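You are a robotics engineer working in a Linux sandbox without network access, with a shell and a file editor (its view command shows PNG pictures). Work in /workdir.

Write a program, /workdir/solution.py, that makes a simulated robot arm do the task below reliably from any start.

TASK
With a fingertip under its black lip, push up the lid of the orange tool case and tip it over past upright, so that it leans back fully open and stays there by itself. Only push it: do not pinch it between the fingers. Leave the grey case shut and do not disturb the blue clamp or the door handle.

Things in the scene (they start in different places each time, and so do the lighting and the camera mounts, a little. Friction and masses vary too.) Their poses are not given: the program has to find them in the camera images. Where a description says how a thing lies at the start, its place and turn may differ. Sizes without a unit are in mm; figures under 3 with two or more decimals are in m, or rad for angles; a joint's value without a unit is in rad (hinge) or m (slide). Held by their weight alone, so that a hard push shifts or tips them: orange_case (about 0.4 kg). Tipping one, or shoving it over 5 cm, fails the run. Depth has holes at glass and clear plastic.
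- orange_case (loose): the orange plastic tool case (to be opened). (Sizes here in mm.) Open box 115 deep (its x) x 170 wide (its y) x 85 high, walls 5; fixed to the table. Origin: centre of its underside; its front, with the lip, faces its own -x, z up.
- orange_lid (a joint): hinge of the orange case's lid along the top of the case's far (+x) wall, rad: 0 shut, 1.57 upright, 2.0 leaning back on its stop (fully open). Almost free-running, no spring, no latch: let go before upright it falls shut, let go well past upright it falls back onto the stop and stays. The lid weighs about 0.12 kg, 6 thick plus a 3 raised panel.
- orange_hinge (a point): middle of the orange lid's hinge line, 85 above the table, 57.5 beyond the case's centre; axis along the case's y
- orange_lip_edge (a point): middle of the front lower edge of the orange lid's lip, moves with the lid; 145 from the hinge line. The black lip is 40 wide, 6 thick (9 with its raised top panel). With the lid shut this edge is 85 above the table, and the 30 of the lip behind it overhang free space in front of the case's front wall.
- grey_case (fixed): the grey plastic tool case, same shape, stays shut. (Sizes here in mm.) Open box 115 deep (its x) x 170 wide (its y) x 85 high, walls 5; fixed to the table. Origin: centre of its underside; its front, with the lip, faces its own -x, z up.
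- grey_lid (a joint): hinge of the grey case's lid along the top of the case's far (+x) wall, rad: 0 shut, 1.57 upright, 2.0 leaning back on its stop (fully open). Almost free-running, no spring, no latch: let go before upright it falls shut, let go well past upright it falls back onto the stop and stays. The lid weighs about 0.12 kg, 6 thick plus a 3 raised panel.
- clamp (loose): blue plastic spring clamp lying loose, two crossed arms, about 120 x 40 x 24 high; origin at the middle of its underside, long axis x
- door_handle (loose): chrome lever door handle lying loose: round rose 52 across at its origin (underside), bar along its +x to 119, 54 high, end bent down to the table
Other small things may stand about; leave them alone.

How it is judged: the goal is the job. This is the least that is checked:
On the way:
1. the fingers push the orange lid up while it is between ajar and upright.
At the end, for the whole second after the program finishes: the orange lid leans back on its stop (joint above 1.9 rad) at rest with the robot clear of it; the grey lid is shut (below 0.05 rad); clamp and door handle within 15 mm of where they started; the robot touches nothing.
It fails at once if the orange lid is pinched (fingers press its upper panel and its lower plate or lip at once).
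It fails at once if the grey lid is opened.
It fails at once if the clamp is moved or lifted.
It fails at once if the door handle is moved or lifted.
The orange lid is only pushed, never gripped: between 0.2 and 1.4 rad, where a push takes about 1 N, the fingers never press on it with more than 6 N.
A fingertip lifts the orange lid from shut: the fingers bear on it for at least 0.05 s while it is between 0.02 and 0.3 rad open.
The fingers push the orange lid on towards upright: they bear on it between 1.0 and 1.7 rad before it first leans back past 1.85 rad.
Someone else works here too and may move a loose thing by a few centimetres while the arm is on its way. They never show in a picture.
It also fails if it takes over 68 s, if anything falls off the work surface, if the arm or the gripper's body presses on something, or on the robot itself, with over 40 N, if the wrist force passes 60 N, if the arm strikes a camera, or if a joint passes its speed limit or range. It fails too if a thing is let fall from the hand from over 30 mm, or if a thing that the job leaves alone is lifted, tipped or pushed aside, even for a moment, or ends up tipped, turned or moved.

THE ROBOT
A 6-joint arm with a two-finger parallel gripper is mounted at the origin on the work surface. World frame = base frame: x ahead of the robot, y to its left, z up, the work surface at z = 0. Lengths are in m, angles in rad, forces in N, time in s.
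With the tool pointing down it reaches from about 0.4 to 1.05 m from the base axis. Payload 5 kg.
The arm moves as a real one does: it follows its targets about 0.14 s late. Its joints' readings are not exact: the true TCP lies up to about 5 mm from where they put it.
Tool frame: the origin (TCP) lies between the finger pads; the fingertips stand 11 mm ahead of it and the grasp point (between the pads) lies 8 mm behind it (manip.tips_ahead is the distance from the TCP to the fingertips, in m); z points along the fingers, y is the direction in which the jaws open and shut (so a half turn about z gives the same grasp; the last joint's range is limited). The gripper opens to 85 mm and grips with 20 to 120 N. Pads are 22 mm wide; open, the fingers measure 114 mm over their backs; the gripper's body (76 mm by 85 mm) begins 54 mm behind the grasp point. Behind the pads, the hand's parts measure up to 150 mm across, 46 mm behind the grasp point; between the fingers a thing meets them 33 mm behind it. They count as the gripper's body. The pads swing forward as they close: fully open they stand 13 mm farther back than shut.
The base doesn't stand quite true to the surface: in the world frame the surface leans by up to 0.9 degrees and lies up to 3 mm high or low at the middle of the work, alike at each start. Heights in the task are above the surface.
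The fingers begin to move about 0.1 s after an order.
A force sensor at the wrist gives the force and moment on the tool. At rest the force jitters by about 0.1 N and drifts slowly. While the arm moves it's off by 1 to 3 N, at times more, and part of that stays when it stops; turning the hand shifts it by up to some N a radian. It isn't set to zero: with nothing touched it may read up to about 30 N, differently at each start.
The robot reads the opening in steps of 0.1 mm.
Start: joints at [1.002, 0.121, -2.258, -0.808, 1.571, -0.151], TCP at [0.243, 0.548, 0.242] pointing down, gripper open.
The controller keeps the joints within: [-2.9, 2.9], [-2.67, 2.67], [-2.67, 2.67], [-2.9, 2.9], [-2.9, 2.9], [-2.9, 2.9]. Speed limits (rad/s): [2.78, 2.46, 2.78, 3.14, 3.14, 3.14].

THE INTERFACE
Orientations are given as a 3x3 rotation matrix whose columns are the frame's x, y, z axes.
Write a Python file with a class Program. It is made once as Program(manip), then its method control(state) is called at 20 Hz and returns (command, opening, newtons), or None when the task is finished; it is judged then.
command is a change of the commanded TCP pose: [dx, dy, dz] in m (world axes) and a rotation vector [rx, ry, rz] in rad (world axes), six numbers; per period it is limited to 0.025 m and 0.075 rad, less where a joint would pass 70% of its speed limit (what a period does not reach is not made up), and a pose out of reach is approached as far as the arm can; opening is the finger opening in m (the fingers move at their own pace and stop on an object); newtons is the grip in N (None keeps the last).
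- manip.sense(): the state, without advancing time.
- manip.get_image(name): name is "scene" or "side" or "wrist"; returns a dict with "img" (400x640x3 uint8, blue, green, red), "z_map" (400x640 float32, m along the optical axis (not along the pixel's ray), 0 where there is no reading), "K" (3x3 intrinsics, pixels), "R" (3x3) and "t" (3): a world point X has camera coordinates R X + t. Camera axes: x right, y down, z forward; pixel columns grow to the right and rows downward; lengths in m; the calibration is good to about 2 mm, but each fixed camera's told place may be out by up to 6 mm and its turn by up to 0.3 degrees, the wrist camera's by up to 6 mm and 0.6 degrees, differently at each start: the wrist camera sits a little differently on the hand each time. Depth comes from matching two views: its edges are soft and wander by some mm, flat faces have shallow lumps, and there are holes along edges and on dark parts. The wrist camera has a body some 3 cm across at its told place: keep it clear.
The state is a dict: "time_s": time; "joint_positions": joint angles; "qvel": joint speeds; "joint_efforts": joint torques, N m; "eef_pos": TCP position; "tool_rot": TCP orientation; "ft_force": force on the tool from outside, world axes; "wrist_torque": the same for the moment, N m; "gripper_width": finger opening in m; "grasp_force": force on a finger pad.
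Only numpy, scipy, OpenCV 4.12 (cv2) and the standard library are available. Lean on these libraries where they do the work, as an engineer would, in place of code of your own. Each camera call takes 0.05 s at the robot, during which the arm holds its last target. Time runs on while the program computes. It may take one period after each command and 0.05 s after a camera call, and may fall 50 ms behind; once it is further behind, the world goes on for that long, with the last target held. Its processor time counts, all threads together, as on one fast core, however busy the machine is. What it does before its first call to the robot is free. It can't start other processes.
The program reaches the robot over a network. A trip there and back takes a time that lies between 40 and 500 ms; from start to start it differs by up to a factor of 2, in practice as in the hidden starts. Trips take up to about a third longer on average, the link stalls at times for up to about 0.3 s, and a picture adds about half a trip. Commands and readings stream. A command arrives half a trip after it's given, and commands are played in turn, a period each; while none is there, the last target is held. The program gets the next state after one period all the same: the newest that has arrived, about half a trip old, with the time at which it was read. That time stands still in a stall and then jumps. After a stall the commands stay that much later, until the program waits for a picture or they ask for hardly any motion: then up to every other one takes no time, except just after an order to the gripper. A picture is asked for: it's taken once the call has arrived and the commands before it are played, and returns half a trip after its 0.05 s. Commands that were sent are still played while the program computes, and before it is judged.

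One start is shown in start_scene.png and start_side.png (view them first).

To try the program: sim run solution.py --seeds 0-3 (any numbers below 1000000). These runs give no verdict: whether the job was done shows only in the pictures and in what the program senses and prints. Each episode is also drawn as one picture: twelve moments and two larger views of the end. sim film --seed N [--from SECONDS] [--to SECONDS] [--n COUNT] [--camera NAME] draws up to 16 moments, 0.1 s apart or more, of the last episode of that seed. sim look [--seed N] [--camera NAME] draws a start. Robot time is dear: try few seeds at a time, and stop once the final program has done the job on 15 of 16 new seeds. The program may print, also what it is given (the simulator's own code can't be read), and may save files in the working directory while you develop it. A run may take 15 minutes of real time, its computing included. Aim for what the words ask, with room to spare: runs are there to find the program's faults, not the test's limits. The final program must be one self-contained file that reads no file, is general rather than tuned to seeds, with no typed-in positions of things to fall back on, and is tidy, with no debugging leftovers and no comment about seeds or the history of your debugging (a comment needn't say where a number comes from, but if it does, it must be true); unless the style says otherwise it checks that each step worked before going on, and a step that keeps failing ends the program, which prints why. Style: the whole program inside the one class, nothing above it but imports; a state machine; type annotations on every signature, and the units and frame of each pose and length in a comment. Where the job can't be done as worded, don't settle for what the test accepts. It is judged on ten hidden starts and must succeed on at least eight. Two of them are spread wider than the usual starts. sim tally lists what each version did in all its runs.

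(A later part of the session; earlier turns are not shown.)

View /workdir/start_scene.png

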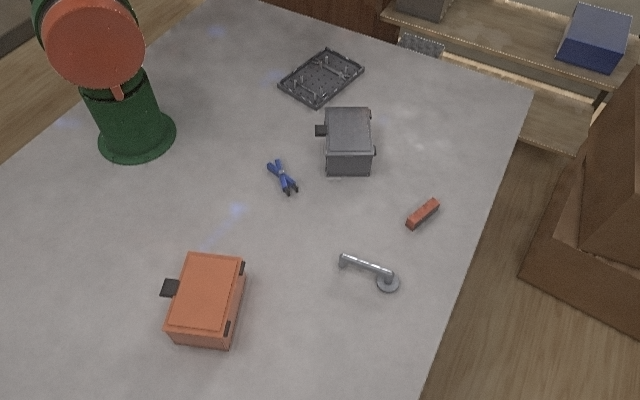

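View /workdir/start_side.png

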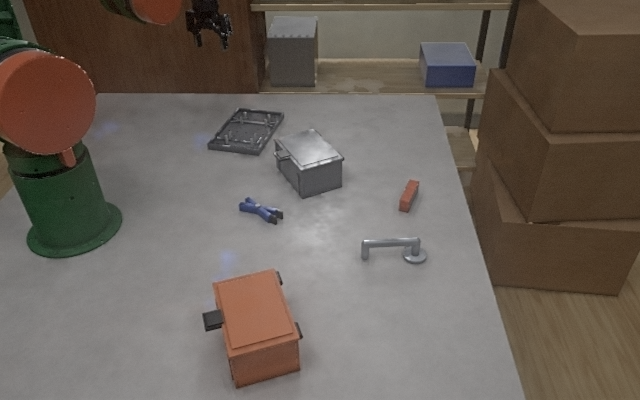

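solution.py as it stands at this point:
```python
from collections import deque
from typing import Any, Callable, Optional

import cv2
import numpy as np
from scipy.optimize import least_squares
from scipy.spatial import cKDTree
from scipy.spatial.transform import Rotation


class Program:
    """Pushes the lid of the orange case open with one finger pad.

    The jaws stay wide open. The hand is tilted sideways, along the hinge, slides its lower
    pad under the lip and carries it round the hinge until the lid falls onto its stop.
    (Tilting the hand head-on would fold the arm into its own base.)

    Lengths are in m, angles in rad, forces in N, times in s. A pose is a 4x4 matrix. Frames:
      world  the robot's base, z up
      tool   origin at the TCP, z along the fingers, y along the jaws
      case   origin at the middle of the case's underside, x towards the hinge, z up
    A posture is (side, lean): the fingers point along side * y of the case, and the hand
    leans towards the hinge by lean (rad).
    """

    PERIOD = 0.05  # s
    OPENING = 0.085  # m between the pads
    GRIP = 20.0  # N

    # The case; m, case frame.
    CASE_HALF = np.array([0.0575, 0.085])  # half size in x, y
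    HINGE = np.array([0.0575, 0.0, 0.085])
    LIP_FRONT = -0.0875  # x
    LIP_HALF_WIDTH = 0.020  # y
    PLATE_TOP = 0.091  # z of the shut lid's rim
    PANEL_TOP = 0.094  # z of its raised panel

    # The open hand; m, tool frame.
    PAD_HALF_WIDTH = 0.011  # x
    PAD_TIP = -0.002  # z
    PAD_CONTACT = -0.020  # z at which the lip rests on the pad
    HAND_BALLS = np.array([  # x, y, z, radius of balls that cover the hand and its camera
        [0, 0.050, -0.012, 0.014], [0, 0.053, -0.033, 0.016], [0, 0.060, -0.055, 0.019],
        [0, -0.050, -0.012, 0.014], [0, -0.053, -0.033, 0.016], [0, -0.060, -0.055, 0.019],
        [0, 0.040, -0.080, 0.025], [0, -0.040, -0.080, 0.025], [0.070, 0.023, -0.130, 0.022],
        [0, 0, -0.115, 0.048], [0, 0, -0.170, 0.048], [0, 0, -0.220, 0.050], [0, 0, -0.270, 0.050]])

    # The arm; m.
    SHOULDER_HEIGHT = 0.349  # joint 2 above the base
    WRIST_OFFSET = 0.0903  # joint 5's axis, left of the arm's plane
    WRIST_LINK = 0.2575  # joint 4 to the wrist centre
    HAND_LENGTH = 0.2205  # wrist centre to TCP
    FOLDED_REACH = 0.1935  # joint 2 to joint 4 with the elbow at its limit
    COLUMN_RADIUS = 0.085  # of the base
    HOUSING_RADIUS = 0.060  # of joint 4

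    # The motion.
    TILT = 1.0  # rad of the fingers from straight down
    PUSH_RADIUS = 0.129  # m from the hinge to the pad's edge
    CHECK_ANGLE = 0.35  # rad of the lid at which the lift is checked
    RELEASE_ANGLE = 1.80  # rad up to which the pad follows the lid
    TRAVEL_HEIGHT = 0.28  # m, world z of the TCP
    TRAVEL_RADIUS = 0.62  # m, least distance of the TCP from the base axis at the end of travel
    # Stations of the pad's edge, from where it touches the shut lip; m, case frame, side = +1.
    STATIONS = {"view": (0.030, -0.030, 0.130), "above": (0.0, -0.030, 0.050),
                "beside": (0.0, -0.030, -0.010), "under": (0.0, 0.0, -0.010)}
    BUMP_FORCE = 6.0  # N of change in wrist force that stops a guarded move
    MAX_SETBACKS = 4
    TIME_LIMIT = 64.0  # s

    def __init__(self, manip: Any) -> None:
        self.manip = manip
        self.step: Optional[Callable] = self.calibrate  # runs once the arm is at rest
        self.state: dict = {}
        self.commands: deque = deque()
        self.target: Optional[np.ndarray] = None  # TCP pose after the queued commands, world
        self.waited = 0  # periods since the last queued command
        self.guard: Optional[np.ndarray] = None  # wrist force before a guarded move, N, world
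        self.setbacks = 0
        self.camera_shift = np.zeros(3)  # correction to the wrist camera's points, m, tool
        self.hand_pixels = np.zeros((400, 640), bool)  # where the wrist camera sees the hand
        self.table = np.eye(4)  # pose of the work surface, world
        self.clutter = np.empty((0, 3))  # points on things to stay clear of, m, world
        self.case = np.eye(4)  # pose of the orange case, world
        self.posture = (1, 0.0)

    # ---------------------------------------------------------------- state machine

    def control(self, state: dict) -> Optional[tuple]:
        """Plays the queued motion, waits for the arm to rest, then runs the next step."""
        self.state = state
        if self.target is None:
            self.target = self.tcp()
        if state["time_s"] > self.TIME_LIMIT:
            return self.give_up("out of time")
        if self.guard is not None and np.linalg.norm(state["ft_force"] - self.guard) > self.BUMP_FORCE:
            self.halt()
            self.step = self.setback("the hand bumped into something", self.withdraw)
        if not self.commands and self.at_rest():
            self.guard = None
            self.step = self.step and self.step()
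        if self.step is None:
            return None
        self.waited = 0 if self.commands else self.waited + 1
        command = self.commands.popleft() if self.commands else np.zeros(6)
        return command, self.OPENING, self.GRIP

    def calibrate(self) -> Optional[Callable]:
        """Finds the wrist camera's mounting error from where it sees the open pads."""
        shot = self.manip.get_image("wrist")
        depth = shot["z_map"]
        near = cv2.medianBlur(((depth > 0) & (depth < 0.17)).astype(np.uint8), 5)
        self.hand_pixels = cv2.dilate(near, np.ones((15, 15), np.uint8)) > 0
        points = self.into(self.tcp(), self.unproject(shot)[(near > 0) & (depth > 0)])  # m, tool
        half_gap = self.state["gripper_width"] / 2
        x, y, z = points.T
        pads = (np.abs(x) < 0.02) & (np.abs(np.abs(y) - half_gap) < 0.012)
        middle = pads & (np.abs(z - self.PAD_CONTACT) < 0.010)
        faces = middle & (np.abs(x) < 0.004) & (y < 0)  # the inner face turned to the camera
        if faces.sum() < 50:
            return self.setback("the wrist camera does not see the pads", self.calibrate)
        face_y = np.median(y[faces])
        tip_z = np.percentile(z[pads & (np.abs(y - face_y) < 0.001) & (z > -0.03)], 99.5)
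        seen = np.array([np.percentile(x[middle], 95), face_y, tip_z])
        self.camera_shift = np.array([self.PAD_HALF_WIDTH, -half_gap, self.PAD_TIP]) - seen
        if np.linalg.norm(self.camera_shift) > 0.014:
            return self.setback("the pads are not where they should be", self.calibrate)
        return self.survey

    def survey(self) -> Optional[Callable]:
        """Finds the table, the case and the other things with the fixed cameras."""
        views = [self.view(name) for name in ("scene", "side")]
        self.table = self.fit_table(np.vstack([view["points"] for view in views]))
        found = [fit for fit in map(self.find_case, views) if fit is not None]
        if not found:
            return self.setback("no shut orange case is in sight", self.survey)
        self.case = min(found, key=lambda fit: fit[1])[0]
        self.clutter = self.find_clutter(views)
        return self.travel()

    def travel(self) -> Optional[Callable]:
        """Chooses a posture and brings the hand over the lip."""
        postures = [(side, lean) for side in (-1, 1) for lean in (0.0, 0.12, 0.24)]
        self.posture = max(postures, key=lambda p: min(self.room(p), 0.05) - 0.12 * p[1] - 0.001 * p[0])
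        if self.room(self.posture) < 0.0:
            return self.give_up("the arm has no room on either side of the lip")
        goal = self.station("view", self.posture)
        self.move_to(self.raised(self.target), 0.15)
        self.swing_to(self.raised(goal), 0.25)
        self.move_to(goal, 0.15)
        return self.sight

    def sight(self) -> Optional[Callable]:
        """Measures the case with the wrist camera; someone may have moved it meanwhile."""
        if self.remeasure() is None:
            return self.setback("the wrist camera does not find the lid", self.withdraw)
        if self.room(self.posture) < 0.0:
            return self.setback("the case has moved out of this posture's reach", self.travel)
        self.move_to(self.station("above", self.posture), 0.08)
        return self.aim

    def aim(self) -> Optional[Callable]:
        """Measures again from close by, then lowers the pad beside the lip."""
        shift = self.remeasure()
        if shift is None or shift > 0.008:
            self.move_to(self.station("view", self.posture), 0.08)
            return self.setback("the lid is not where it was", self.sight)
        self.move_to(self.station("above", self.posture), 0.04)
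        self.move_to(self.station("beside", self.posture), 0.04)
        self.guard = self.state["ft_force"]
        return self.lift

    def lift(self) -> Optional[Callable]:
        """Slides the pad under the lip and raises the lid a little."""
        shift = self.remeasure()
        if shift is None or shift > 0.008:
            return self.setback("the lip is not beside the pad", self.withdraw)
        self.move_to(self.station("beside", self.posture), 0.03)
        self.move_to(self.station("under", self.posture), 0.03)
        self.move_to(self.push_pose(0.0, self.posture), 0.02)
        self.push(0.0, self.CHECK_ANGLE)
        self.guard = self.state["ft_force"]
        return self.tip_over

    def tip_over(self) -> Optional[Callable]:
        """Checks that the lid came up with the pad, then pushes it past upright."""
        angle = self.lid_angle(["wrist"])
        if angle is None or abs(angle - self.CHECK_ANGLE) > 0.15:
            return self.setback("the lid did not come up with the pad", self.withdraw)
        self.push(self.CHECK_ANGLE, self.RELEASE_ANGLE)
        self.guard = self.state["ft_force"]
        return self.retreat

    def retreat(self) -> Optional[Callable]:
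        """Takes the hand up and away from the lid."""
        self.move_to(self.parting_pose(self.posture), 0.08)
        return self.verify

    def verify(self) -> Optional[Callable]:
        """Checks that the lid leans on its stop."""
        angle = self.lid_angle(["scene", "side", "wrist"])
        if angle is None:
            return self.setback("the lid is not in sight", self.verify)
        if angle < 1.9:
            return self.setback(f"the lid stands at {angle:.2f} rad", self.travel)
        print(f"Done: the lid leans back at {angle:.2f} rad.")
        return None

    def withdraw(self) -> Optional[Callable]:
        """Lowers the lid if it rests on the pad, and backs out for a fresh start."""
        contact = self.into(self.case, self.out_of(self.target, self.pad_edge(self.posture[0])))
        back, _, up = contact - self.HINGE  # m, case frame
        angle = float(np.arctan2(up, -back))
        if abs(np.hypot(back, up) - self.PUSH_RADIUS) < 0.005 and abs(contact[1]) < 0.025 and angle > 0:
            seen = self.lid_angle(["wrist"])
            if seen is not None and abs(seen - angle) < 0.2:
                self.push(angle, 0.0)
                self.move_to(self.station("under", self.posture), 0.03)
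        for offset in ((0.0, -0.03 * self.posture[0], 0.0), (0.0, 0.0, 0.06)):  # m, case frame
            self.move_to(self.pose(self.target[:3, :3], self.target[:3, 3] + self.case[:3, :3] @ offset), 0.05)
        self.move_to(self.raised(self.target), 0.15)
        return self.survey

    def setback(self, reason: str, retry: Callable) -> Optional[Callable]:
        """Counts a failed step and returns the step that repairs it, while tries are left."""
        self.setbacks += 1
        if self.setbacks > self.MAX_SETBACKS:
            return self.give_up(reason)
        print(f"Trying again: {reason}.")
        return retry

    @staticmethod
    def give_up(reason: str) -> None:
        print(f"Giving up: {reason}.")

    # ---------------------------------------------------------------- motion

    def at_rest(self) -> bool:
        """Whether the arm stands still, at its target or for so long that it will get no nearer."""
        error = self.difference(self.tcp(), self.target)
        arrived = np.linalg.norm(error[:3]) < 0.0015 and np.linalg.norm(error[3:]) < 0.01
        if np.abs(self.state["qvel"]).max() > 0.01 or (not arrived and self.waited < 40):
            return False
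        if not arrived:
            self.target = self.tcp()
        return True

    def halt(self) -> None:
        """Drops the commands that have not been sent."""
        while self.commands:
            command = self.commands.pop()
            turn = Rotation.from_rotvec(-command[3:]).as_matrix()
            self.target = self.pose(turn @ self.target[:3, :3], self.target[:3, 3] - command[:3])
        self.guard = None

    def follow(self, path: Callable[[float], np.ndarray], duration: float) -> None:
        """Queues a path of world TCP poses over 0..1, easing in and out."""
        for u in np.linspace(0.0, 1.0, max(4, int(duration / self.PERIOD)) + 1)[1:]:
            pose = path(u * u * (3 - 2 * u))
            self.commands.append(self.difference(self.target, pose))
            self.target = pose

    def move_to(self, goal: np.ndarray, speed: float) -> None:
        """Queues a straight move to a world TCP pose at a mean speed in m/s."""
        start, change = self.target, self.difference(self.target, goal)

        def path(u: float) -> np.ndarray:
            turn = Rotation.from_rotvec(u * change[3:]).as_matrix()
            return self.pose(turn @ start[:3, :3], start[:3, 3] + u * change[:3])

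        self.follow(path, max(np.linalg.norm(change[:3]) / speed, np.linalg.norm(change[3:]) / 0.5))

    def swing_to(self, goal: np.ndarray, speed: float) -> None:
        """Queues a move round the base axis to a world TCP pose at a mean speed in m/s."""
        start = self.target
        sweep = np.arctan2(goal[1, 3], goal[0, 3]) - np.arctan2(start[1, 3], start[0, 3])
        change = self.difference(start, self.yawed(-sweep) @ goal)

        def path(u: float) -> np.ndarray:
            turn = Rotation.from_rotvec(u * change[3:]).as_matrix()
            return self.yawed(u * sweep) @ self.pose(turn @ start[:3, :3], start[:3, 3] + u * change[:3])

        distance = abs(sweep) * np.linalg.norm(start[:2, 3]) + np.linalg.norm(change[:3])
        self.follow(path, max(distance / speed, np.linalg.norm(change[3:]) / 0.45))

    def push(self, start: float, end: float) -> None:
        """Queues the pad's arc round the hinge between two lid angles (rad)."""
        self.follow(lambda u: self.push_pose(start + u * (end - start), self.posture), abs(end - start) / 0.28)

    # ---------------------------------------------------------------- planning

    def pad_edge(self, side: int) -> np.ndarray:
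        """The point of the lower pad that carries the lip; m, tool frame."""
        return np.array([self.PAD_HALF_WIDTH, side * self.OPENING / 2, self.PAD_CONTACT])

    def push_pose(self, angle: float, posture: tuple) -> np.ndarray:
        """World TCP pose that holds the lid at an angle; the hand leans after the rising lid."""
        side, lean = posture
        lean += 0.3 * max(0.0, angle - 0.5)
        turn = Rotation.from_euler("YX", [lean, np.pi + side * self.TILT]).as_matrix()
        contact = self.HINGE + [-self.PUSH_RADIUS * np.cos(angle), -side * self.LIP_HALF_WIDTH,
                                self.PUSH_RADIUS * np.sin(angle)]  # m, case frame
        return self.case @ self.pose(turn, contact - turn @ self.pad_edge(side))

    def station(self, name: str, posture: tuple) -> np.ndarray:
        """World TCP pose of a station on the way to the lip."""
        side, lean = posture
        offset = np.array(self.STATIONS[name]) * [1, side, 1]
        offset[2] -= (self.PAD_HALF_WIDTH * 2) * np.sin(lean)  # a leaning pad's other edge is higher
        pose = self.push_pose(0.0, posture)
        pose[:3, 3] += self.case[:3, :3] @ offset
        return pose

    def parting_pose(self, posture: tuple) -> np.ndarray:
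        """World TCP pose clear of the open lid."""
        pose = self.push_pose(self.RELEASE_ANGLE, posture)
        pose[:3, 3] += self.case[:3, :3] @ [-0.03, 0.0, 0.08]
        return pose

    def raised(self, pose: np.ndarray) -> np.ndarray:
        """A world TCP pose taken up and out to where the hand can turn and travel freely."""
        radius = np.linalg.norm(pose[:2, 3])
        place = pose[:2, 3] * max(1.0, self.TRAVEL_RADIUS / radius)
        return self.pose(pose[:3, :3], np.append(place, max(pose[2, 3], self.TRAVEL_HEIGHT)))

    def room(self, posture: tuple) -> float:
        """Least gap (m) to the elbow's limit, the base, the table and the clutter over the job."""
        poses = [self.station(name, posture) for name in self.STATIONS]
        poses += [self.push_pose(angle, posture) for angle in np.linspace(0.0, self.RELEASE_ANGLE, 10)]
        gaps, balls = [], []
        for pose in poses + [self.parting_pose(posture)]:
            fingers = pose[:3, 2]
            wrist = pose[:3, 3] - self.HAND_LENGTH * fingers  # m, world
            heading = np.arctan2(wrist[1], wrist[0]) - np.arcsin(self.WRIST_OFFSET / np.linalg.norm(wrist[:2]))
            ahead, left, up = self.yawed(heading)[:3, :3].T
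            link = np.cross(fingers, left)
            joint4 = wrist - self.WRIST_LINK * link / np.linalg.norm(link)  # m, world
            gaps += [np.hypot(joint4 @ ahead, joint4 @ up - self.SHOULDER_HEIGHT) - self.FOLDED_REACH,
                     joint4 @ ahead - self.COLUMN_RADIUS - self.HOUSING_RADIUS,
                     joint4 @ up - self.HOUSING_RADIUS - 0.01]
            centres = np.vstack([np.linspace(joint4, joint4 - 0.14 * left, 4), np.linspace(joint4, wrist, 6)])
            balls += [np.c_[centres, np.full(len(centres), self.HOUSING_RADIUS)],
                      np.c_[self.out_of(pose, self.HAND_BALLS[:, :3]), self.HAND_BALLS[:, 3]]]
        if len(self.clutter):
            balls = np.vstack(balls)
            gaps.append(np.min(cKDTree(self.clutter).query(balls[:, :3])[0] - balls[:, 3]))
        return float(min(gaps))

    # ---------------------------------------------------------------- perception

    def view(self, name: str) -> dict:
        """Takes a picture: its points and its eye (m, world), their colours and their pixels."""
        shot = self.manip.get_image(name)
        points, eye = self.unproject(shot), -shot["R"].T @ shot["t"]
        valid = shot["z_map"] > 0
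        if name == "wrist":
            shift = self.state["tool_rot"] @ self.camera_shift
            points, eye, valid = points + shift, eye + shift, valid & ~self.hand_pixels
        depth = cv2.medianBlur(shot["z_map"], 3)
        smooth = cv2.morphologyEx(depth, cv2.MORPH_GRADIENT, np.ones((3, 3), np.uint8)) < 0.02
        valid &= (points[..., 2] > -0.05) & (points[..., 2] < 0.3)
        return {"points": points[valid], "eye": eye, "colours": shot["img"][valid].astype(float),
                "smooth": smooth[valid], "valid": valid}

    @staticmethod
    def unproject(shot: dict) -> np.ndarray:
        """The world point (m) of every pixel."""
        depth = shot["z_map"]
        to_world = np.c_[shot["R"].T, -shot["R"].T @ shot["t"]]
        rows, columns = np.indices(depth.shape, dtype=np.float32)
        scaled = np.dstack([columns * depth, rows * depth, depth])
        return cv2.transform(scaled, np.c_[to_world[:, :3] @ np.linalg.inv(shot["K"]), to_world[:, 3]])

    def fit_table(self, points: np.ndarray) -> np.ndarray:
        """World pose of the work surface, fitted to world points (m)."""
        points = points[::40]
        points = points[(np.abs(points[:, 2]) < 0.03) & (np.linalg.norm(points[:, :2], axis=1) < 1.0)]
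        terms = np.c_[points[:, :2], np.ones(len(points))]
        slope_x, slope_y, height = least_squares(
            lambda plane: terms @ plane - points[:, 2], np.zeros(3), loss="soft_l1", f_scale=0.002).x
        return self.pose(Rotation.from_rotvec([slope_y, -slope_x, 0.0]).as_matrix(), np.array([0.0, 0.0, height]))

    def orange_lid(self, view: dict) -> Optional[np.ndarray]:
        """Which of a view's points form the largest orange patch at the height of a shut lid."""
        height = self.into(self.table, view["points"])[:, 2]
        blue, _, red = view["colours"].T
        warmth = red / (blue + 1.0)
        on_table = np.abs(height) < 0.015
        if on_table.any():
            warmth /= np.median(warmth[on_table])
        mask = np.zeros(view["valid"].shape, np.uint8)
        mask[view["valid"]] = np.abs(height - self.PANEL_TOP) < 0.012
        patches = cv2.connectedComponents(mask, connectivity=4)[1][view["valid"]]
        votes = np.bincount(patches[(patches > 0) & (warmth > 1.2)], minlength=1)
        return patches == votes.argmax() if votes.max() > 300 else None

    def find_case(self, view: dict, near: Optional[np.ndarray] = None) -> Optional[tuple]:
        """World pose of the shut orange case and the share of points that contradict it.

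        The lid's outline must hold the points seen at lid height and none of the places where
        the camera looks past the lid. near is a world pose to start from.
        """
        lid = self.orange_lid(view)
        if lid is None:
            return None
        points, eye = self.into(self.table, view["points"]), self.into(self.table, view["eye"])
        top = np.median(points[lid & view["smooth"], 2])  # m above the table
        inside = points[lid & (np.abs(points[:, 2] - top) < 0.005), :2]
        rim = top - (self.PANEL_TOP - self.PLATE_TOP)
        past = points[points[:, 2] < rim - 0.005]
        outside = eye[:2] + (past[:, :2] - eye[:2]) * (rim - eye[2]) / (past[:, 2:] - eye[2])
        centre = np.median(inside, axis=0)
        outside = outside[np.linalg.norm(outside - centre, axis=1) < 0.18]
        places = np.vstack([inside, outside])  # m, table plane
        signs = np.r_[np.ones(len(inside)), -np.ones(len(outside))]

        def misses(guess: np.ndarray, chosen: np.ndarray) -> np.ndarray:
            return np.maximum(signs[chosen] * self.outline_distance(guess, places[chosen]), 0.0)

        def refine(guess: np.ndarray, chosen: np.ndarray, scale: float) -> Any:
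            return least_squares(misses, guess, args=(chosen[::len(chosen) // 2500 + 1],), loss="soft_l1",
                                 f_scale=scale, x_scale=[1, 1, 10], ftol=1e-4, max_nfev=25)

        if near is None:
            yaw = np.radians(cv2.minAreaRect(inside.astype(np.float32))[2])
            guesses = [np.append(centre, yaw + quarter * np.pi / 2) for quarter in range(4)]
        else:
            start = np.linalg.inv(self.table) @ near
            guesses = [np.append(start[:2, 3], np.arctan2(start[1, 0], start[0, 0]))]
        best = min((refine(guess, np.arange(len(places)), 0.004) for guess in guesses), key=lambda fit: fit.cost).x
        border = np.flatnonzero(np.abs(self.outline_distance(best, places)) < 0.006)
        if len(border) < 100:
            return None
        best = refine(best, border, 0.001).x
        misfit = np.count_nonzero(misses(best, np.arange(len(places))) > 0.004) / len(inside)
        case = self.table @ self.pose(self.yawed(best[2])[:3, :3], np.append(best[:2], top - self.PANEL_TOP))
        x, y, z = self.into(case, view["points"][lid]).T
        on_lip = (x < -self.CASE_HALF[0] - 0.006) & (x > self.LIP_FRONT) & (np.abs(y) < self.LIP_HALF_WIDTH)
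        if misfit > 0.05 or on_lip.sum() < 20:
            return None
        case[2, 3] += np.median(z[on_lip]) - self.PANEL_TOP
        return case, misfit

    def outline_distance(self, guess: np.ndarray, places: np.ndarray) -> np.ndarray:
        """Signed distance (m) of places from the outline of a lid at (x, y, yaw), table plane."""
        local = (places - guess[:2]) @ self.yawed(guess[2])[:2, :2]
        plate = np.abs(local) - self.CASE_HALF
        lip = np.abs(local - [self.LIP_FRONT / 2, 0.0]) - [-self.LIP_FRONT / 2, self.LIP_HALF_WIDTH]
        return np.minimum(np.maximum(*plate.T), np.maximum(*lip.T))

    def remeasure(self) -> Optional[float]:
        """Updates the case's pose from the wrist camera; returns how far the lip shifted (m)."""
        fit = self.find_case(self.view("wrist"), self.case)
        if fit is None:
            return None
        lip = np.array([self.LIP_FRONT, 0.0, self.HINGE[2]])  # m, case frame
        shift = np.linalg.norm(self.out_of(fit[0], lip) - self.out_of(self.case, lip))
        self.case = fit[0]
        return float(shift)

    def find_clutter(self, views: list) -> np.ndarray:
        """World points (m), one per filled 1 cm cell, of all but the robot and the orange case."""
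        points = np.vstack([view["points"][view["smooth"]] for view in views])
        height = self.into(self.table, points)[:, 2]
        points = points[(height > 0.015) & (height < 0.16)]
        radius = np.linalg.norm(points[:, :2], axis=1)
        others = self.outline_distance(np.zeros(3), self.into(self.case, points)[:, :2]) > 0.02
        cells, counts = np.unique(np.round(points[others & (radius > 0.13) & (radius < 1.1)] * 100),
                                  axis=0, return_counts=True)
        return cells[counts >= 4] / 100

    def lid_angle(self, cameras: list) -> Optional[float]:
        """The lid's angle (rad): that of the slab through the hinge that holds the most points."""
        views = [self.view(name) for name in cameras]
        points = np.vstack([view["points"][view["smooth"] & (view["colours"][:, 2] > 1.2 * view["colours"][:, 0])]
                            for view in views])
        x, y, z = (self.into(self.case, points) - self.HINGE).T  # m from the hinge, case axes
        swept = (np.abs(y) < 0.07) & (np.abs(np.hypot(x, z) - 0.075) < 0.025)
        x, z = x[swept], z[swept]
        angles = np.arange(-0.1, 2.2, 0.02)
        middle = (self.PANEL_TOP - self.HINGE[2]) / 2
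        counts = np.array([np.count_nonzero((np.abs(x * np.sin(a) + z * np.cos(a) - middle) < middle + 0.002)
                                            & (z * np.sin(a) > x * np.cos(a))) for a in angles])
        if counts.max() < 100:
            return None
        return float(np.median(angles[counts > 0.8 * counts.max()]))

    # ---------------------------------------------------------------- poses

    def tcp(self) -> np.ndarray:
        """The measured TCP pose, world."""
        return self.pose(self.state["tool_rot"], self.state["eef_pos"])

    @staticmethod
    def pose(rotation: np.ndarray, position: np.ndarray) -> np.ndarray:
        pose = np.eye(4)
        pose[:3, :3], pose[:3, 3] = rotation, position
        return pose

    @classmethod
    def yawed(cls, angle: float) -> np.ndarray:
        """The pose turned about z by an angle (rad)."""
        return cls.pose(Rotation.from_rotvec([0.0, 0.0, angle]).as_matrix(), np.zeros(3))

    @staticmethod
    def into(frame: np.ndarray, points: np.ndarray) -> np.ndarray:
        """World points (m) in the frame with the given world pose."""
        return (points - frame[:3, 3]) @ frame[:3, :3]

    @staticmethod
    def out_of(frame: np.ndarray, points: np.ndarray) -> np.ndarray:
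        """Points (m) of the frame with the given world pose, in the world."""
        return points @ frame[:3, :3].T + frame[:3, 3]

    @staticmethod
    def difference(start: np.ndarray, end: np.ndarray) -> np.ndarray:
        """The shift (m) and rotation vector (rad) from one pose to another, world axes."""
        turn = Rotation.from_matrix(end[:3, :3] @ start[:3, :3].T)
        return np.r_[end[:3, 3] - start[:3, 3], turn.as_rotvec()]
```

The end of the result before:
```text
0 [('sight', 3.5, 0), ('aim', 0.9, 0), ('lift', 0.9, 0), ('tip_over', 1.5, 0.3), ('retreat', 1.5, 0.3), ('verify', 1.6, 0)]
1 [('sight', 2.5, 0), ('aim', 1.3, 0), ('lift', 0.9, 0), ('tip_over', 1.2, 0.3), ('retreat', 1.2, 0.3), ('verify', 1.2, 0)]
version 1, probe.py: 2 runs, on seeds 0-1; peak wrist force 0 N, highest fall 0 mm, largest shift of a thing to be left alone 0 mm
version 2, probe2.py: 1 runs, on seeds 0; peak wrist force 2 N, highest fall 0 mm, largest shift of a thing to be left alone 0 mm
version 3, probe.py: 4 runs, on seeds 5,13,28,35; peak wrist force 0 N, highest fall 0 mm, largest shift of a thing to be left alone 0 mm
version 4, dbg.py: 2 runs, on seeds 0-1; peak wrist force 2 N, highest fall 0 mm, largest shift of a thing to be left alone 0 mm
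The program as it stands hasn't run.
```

```bash
cd /workdir; python3 - <<'E'
s=open('solution.py').read()
def rep(a,b):
    global s
    assert s.count(a)==1,a
    s=s.replace(a,b)
def between(a,b,new):
    global s
    i=s.index(a);j=s.index(b,i);s=s[:i]+new+s[j:]
between('    STATIONS =','    BUMP_FORCE','''    STATIONS = {"view": (0.020, -0.080, 0.120), "above": (0.0, -0.030, 0.050),
                "beside": (0.0, -0.030, -0.010), "under": (0.0, 0.0, -0.010),
                "clear": (0.080, -0.080, 0.180)}
    OPEN_ANGLE = 1.88  # rad of the lid, as measured, from which it counts as on its stop
''')
between('        if not self.commands and self.at_rest():','        if self.step is None:','''        elif not self.commands and np.abs(state["qvel"]).max() < 0.01:
            error = self.difference(self.tcp(), self.target)
            if np.linalg.norm(error[:3]) < 0.002 and np.linalg.norm(error[3:]) < 0.01:
                self.guard = None
                self.step = self.step()
            elif self.waited * self.PERIOD > self.SETTLE_TIME:
                self.guard, self.target = None, self.tcp()
                self.step = self.setback("the arm did not reach its target", self.withdraw)
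''')
rep('    MAX_SETBACKS = 4\n','    SETTLE_TIME = 2.5  # s the arm is given to reach its target after the last command\n    MAX_SETBACKS = 4\n')
between('    def at_rest(','    def halt','')
rep('self.lid_angle(["wrist"])\n        if angle is None or','self.lid_angle()\n        if angle is None or')
between('    def retreat(','    def setback','''    def retreat(self) -> Optional[Callable]:
        """Takes the hand up and back from the lid."""
        self.move_to(self.station("clear", self.posture), 0.08)
        return self.verify

    def verify(self) -> Optional[Callable]:
        """Checks that the lid leans on its stop."""
        angle = self.lid_angle()
        if angle is None:
            return self.setback("the lid is not in sight", self.verify)
        if angle < self.OPEN_ANGLE:
            return self.setback(f"the lid stands at {angle:.2f} rad", self.travel)
        print(f"Done: the lid leans back at {angle:.2f} rad.")
        return None

    def withdraw(self) -> Optional[Callable]:
        """Lowers the lid if it rests on the pad, and backs out for a fresh start."""
        contact = self.into(self.case, self.out_of(self.target, self.pad_edge(self.posture[0])))
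        x, _, z = contact - self.HINGE  # m from the hinge, case axes
        angle = float(np.arctan2(z, -x))
        if angle > 0 and abs(np.hypot(x, z) - self.PUSH_RADIUS) < 0.005 and abs(contact[1]) < 0.025:
            if angle > np.pi / 2:
                return self.retreat
            seen = self.lid_angle()
            if seen is not None and abs(seen - angle) < 0.15:
                self.push(angle, 0.0)
                self.move_to(self.station("under", self.posture), 0.03)
        for offset in ((0.0, -0.03 * self.posture[0], 0.0), (0.0, 0.0, 0.06)):  # m, case frame
            self.move_to(self.shifted(self.target, np.array(offset)), 0.05)
        self.move_to(self.raised(self.target), 0.15)
        return self.survey

''')
between('        pose = self.push_pose(0.0, posture)','    def raised','''        return self.shifted(self.push_pose(0.0, posture), offset)

    def shifted(self, pose: np.ndarray, offset: np.ndarray) -> np.ndarray:
        """A world pose shifted by an offset (m, case axes)."""
        return self.pose(pose[:3, :3], pose[:3, 3] + self.case[:3, :3] @ offset)

''')
rep('poses + [self.parting_pose(posture)]','poses')
between('    def lid_angle','    # ---------------------------------------------------------------- poses','''    def lid_angle(self) -> Optional[float]:
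        """The lid's angle (rad), from the wrist camera's points in the space that the lid sweeps."""
        view = self.view("wrist")
        x, y, z = (self.into(self.case, view["points"][view["smooth"]]) - self.HINGE).T  # m from the hinge
        radii, angles = np.hypot(x, z), np.arctan2(z, -x)
        swept = (np.abs(y) < 0.07) & (np.abs(radii - 0.075) < 0.025) & (angles > 0.0) & (angles < 2.3)
        if swept.sum() < 200:
            return None
        radii, angles = radii[swept], angles[swept]
        eye = self.into(self.case, view["eye"]) - self.HINGE
        if np.arctan2(eye[2], -eye[0]) > np.median(angles):  # the camera sees the lid's top
            angles -= (self.PANEL_TOP - self.HINGE[2]) / radii
        return float(np.median(angles))

''')
open('solution.py','w').write(s)
t=open('tail.txt').read().replace('lid_angle(s,c)','lid_angle(s)').replace('lid_angle(c)','lid_angle()').replace('(c[:3,3]*1000).round(1)','(c[:3,3]*1000).round().astype(int)')
open('tail.txt','w').write(t)
E
cat > sweep.py <<'E'
import numpy as np,pickle,io,contextlib
from solution import Program
from scipy.spatial.transform import Rotation as Ro
st=pickle.load(open('data/p0.pkl','rb'))['st']
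def ik(T):
    d=T[:3,2];w=T[:3,3]-.22054*d;q1=np.arctan2(w[1],w[0])-np.arcsin(.0903/np.hypot(*w[:2]))
    e=np.array([np.cos(q1),np.sin(q1),0]);l=np.array([-e[1],e[0],0]);t=np.arctan2(d@e,-d[2])
    r=w@e-.25754*np.cos(t);z=w[2]-.25754*np.sin(t);D=np.hypot(r,z-.34908)
    q3=-np.arccos(np.clip((D*D-.41563**2-.41327**2)/(2*.41563*.41327),-1,1))
    q2=np.arctan2(r,z-.34908)+np.arctan2(.41327*np.sin(q3),.41563+.41327*np.cos(q3))
    k=np.cos(t)*e+[0,0,np.sin(t)]
    return [q1,q2,q3,np.pi/2-t-q2+q3,np.arccos(-d@l),np.arctan2(-k@T[:3,1],k@T[:3,0]),r-.145,z-.06]
print(np.round(ik(Program.pose(st['tool_rot'],st['eef_pos'])),3))
rng=np.random.default_rng(0);A=[]
for i in range(300):
    x,y,yaw=rng.uniform(.44,.75),rng.uniform(-.42,.42),rng.uniform(-1.2,1.2)
    p=Program(None);p.state=st;p.target=T=p.tcp();p.case=p.yawed(yaw);p.case[:2,3]=x,y
    with contextlib.redirect_stdout(io.StringIO()):r=p.travel()
    if r is None:print('no room',np.round([x,y,yaw],2));continue
    for n,v in(('above',.08),('beside',.04),('under',.03)):p.move_to(p.station(n,p.posture),v)
    p.move_to(p.push_pose(0,p.posture),.02);p.push(0,.35);p.push(.35,1.8);p.retreat();Q=[]
    for c in p.commands:
        T=p.pose(Ro.from_rotvec(c[3:]).as_matrix()@T[:3,:3],T[:3,3]+c[:3]);Q.append(ik(T))
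    Q=np.array(Q);C=np.array(p.commands)
    a=np.r_[np.abs(Q[:,:6]).max(0),-Q[:,6:].min(0),(np.abs(np.diff(Q[:,:6],axis=0))/.05/[2.78,2.46,2.78,3.14,3.14,3.14]).max(),np.linalg.norm(C[:,:3],axis=1).max(),np.linalg.norm(C[:,3:],axis=1).max(),p.posture[1]]
    A.append(a)
    if a[2]>2.65 or a[5]>2.8 or a[8]>.6 or a[6]>-.005 or a[7]>-.02:print(np.round([x,y,yaw],2),p.posture,a.round(3))
print(np.max(A,0).round(3),np.mean(np.array(A)[:,-1]>0))
E
python3 sweep.py
```

```text
[ 1.002  0.121 -2.258 -0.808  1.571 -0.151  0.191  0.403]
[ 0.73  0.27 -1.19] (-1, 0.0) [ 1.007  1.467  2.249  1.311  1.571  1.554 -0.193 -0.376  1.658  0.013
  0.046  0.   ]
[ 0.71 -0.39  0.55] (1, 0.0) [ 1.007  1.38   2.249  1.285  1.838  1.439 -0.193 -0.374  1.091  0.019
  0.018  0.   ]
[ 0.72 -0.23  0.3 ] (1, 0.0) [ 1.007  1.314  2.249  1.228  2.098  1.226 -0.193 -0.361  0.609  0.019
  0.024  0.   ]
[ 0.73 -0.32  0.55] (1, 0.0) [ 1.007  1.349  2.249  1.282  1.882  1.398 -0.193 -0.372  1.172  0.019
  0.019  0.   ]
[ 0.73  0.39 -1.16] (-1, 0.0) [ 1.007  1.474  2.249  1.299  1.649  1.607 -0.193 -0.376  1.693  0.013
  0.043  0.   ]
[0.71 0.4  1.1 ] (1, 0.0) [ 1.007  1.333  2.249  1.199  2.132  1.193 -0.193 -0.358  1.005  0.016
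  0.029  0.   ]
[ 0.69  0.36 -0.56] (-1, 0.0) [ 1.007  1.332  2.249  1.261  1.571  1.321 -0.193 -0.368  1.326  0.013
  0.044  0.   ]
[ 0.73 -0.31  0.88] (1, 0.0) [ 1.007  1.466  2.249  1.299  1.761  1.539 -0.193 -0.376  1.689  0.019
  0.018  0.   ]
[ 0.6  -0.35  1.16] (1, 0.0) [ 1.007  1.304  2.249  1.327  1.665  1.727 -0.193 -0.373  1.01   0.019
  0.018  0.   ]
[ 0.62 -0.41  0.65] (1, 0.0) [ 1.007  1.333  2.249  1.314  1.766  1.532 -0.193 -0.376  1.276  0.019
  0.018  0.   ]
[ 0.68  0.35 -0.89] (-1, 0.0) [ 1.007  1.369  2.249  1.305  1.571  1.479 -0.193 -0.375  1.749  0.013
  0.043  0.   ]
[ 0.64  0.35 -1.04] (-1, 0.0) [ 1.007  1.35   2.249  1.317  1.571  1.553 -0.193 -0.376  1.4    0.013
  0.043  0.   ]
[ 0.67  0.3  -0.87] (-1, 0.0) [ 1.007  1.321  2.249  1.303  1.571  1.44  -0.193 -0.374  1.031  0.013
  0.045  0.   ]
[ 0.7  -0.06  1.15] (1, 0.0) [ 1.007  1.247  2.249  1.329  1.763  1.537 -0.193 -0.376  0.863  0.018
  0.021  0.   ]
[ 0.72  0.07 -1.1 ] (-1, 0.0) [ 1.007  1.266  2.249  1.299  1.571  1.402 -0.193 -0.373  1.108  0.014
  0.051  0.   ]
[ 0.61 -0.41  0.51] (1, 0.0) [ 1.007  1.305  2.249  1.313  1.812  1.47  -0.193 -0.375  0.93   0.019
  0.019  0.   ]
[ 0.72  0.27 -0.77] (-1, 0.0) [ 1.007  1.345  2.249  1.275  1.571  1.366 -0.193 -0.371  1.616  0.013
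  0.046  0.   ]
[ 0.75 -0.2   0.79] (1, 0.0) [ 1.007  1.336  2.249  1.297  1.835  1.442 -0.193 -0.374  1.338  0.019
  0.019  0.   ]
[ 0.71  0.33 -1.08] (-1, 0.0) [ 1.007  1.468  2.249  1.308  1.571  1.544 -0.193 -0.376  1.47   0.013
  0.044  0.   ]
[ 0.71  0.37 -0.57] (-1, 0.0) [ 1.007  1.37   2.249  1.256  1.571  1.327 -0.193 -0.369  1.785  0.013
  0.044  0.   ]
[0.74 0.33 1.11] (1, 0.0) [ 1.007  1.331  2.249  1.24   2.066  1.252 -0.193 -0.364  0.714  0.017
  0.028  0.   ]
[ 0.7   0.33 -1.02] (-1, 0.0) [ 1.007  1.447  2.249  1.307  1.571  1.515 -0.193 -0.375  1.582  0.013
  0.044  0.   ]
[ 0.74 -0.36  0.68] (1, 0.0) [ 1.007  1.468  2.249  1.284  1.814  1.468 -0.193 -0.375  1.588  0.019
  0.018  0.   ]
[ 0.73 -0.39 -1.04] (-1, 0.0) [ 1.007  1.347  2.249  1.103  1.571  1.012 -0.193 -0.337  0.794  0.019
  0.039  0.   ]
[0.74 0.18 0.99] (1, 0.0) [ 1.007  1.315  2.249  1.255  2.013  1.299 -0.193 -0.367  0.94   0.018
  0.026  0.   ]
[ 0.73  0.25 -0.91] (-1, 0.0) [ 1.007  1.37   2.249  1.289  1.571  1.419 -0.193 -0.373  1.441  0.013
  0.046  0.   ]
[ 0.7  -0.31  0.59] (1, 0.0) [ 1.007  1.318  2.249  1.297  1.853  1.421 -0.193 -0.373  1.27   0.019
  0.019  0.   ]
[ 0.75  0.35 -0.5 ] (-1, 0.0) [ 1.007  1.374  2.249  1.229  1.571  1.27  -0.193 -0.365  1.763  0.013
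  0.046  0.   ]
[ 0.69 -0.34  0.99] (1, 0.0) [ 1.007  1.423  2.249  1.308  1.714  1.618 -0.193 -0.376  1.426  0.019
  0.018  0.   ]
[ 0.55 -0.41  1.03] (1, 0.0) [ 1.007  1.262  2.249  1.331  1.665  1.726 -0.193 -0.373  1.078  0.019
  0.018  0.   ]
[ 0.72 -0.23 -1.12] (-1, 0.0) [ 1.007  1.318  2.249  1.216  1.571  1.202 -0.193 -0.359  0.755  0.018
  0.047  0.   ]
[ 0.58 -0.38  0.74] (1, 0.0) [ 1.007  1.239  2.249  1.335  1.74   1.572 -0.193 -0.376  0.639  0.019
  0.018  0.   ]
[ 0.7  -0.42  0.4 ] (1, 0.0) [ 1.007  1.367  2.249  1.273  1.907  1.379 -0.193 -0.372  1.499  0.019
  0.019  0.   ]
[ 1.153  1.474  2.579  2.148  2.397  1.727 -0.083 -0.07   1.785  0.019
  0.058  0.24 ] 0.013333333333333334
```

```bash
cd /workdir; python3 - <<'E'
s=open('solution.py').read()
def rep(a,b):
    global s
    assert s.count(a)==1,a
    s=s.replace(a,b)
rep('''            gaps += [np.hypot(joint4 @ ahead, joint4 @ up - self.SHOULDER_HEIGHT) - self.FOLDED_REACH,
''','''            reach = np.hypot(joint4 @ ahead, joint4 @ up - self.SHOULDER_HEIGHT)
            gaps += [reach - self.FOLDED_REACH, self.STRETCHED_REACH - reach,
''')
rep("    COLUMN_RADIUS","    STRETCHED_REACH = 0.815  # the same with the elbow nearly straight\n    COLUMN_RADIUS")
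rep("the elbow's limit, the base","the elbow's limits, the base")
open('solution.py','w').write(s)
E
python3 sweep.py
```

```text
[ 1.002  0.121 -2.258 -0.808  1.571 -0.151  0.191  0.403]
no room [ 0.73  0.27 -1.19]
no room [ 0.71 -0.39  0.55]
no room [ 0.72 -0.23  0.3 ]
no room [ 0.73 -0.03  0.62]
no room [ 0.73 -0.32  0.55]
no room [ 0.73  0.39 -1.16]
no room [0.71 0.4  1.1 ]
no room [ 0.69  0.36 -0.56]
no room [ 0.62  0.29 -0.85]
no room [ 0.73 -0.31  0.88]
no room [ 0.6  -0.35  1.16]
no room [ 0.62 -0.41  0.65]
no room [ 0.71 -0.02  0.99]
no room [ 0.68  0.35 -0.89]
no room [ 0.69 -0.01  1.17]
no room [ 0.64  0.35 -1.04]
no room [ 0.67  0.3  -0.87]
no room [ 0.7  -0.06  1.15]
no room [0.74 0.   0.61]
no room [ 0.72 -0.02  0.87]
no room [0.73 0.15 0.78]
no room [ 0.72  0.07 -1.1 ]
no room [ 0.59  0.34 -0.99]
no room [ 0.61 -0.41  0.51]
no room [ 0.62 -0.26  1.14]
no room [ 0.72  0.27 -0.77]
no room [ 0.75 -0.2   0.79]
no room [ 0.65  0.22 -0.94]
no room [ 0.71  0.33 -1.08]
no room [ 0.71  0.37 -0.57]
no room [0.74 0.33 1.11]
no room [ 0.64 -0.21  1.04]
no room [ 0.68  0.28 -0.58]
no room [ 0.67 -0.28  0.45]
no room [ 0.7   0.33 -1.02]
no room [ 0.74 -0.36  0.68]
no room [ 0.67 -0.05  1.16]
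no room [0.74 0.18 0.99]
no room [ 0.73  0.25 -0.91]
no room [ 0.7  -0.31  0.59]
no room [ 0.75  0.35 -0.5 ]
no room [ 0.69 -0.34  0.99]
no room [ 0.55 -0.41  1.03]
no room [ 0.72 -0.08  0.77]
no room [ 0.72 -0.23 -1.12]
no room [ 0.58 -0.38  0.74]
no room [ 0.7  -0.42  0.4 ]
no room [ 0.68 -0.15  0.86]
no room [ 0.7   0.22 -0.62]
[ 1.153  1.147  2.579  2.148  2.65   1.686 -0.083 -0.05   0.356  0.019
  0.058  0.24 ] 0.027888446215139442
```

```bash
cd /workdir; python3 - <<'E'
s=open('solution.py').read()
def rep(a,b):
    global s
    assert s.count(a)==1,a
    s=s.replace(a,b)
rep("for lean in (0.0, 0.12, 0.24)]","for lean in self.LEANS]")
rep("    PUSH_RADIUS =","    LEANS = (0.0, 0.12, 0.24, -0.12, -0.24, -0.36)  # rad, the choices for a posture\n    PUSH_RADIUS =")
rep("        self.posture = max(postures, key=lambda p: min(self.room(p), 0.05) - 0.12 * p[1] - 0.001 * p[0])\n",
"        self.posture = max(postures, key=self.merit)\n")
rep("    def room(",'''    def merit(self, posture: tuple) -> float:
        """Ranks postures: room first, then little lean, then the side with the better camera view."""
        side, lean = posture
        room = self.room(posture)
        return min(room, 0.05) + 10 * min(room - 0.01, 0.0) - 0.12 * abs(lean) - 0.001 * side

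    def room(''')
rep("offset[2] -= (self.PAD_HALF_WIDTH * 2) * np.sin(lean)  # a leaning pad's other edge is higher","offset[2] -= 2 * self.PAD_HALF_WIDTH * np.sin(max(lean, 0.0))  # the pad's far edge stands higher")
open('solution.py','w').write(s)
E
sed -i 's/^    A.append(a)/    A.append(a)\n    if abs(p.posture[1])>.2:print("lean",np.round([x,y,yaw],2),p.posture)/' sweep.py; python3 sweep.py
```

```text
[ 1.002  0.121 -2.258 -0.808  1.571 -0.151  0.191  0.403]
no room [ 0.73  0.27 -1.19]
no room [ 0.71 -0.39  0.55]
lean [ 0.72 -0.23  0.3 ] (1, -0.36)
lean [ 0.69 -0.23 -1.08] (-1, -0.24)
lean [ 0.73 -0.03  0.62] (1, -0.36)
no room [ 0.73 -0.32  0.55]
no room [ 0.73  0.39 -1.16]
lean [0.71 0.4  1.1 ] (-1, 0.24)
[0.71 0.4  1.1 ] (-1, 0.24) [ 1.007  1.244  2.249  1.945  1.571  0.953 -0.193 -0.016  0.227  0.013
  0.029  0.24 ]
no room [ 0.69  0.36 -0.56]
no room [ 0.62  0.29 -0.85]
no room [ 0.73 -0.31  0.88]
no room [ 0.6  -0.35  1.16]
no room [ 0.62 -0.41  0.65]
lean [ 0.71 -0.02  0.99] (1, -0.36)
no room [ 0.68  0.35 -0.89]
lean [ 0.69 -0.01  1.17] (1, -0.36)
no room [ 0.64  0.35 -1.04]
no room [ 0.67  0.3  -0.87]
lean [0.66 0.27 1.16] (1, -0.24)
no room [ 0.7  -0.06  1.15]
lean [0.74 0.   0.61] (1, -0.36)
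lean [ 0.72 -0.02  0.87] (1, -0.24)
lean [ 0.46 -0.02 -0.17] (-1, 0.24)
lean [0.73 0.15 0.78] (1, -0.24)
no room [ 0.72  0.07 -1.1 ]
no room [ 0.59  0.34 -0.99]
no room [ 0.61 -0.41  0.51]
no room [ 0.62 -0.26  1.14]
no room [ 0.72  0.27 -0.77]
no room [ 0.75 -0.2   0.79]
lean [ 0.65  0.22 -0.94] (-1, -0.36)
no room [ 0.71  0.33 -1.08]
no room [ 0.71  0.37 -0.57]
no room [0.74 0.33 1.11]
no room [ 0.64 -0.21  1.04]
lean [ 0.68  0.28 -0.58] (-1, -0.36)
lean [ 0.67 -0.28  0.45] (1, -0.24)
no room [ 0.7   0.33 -1.02]
no room [ 0.74 -0.36  0.68]
lean [ 0.67 -0.05  1.16] (1, -0.24)
lean [0.74 0.18 0.99] (1, -0.36)
no room [ 0.73  0.25 -0.91]
lean [ 0.7  -0.31  0.04] (-1, 0.24)
no room [ 0.7  -0.31  0.59]
no room [ 0.75  0.35 -0.5 ]
no room [ 0.69 -0.34  0.99]
no room [ 0.55 -0.41  1.03]
lean [ 0.72 -0.08  0.77] (1, -0.24)
lean [ 0.72 -0.23 -1.12] (-1, -0.36)
no room [ 0.58 -0.38  0.74]
no room [ 0.7  -0.42  0.4 ]
lean [ 0.68 -0.15  0.86] (1, -0.24)
lean [ 0.7   0.22 -0.62] (-1, -0.24)
[ 1.153  1.244  2.579  2.148  2.65   1.855 -0.083 -0.016  0.356  0.019
  0.058  0.24 ] 0.029850746268656716
```

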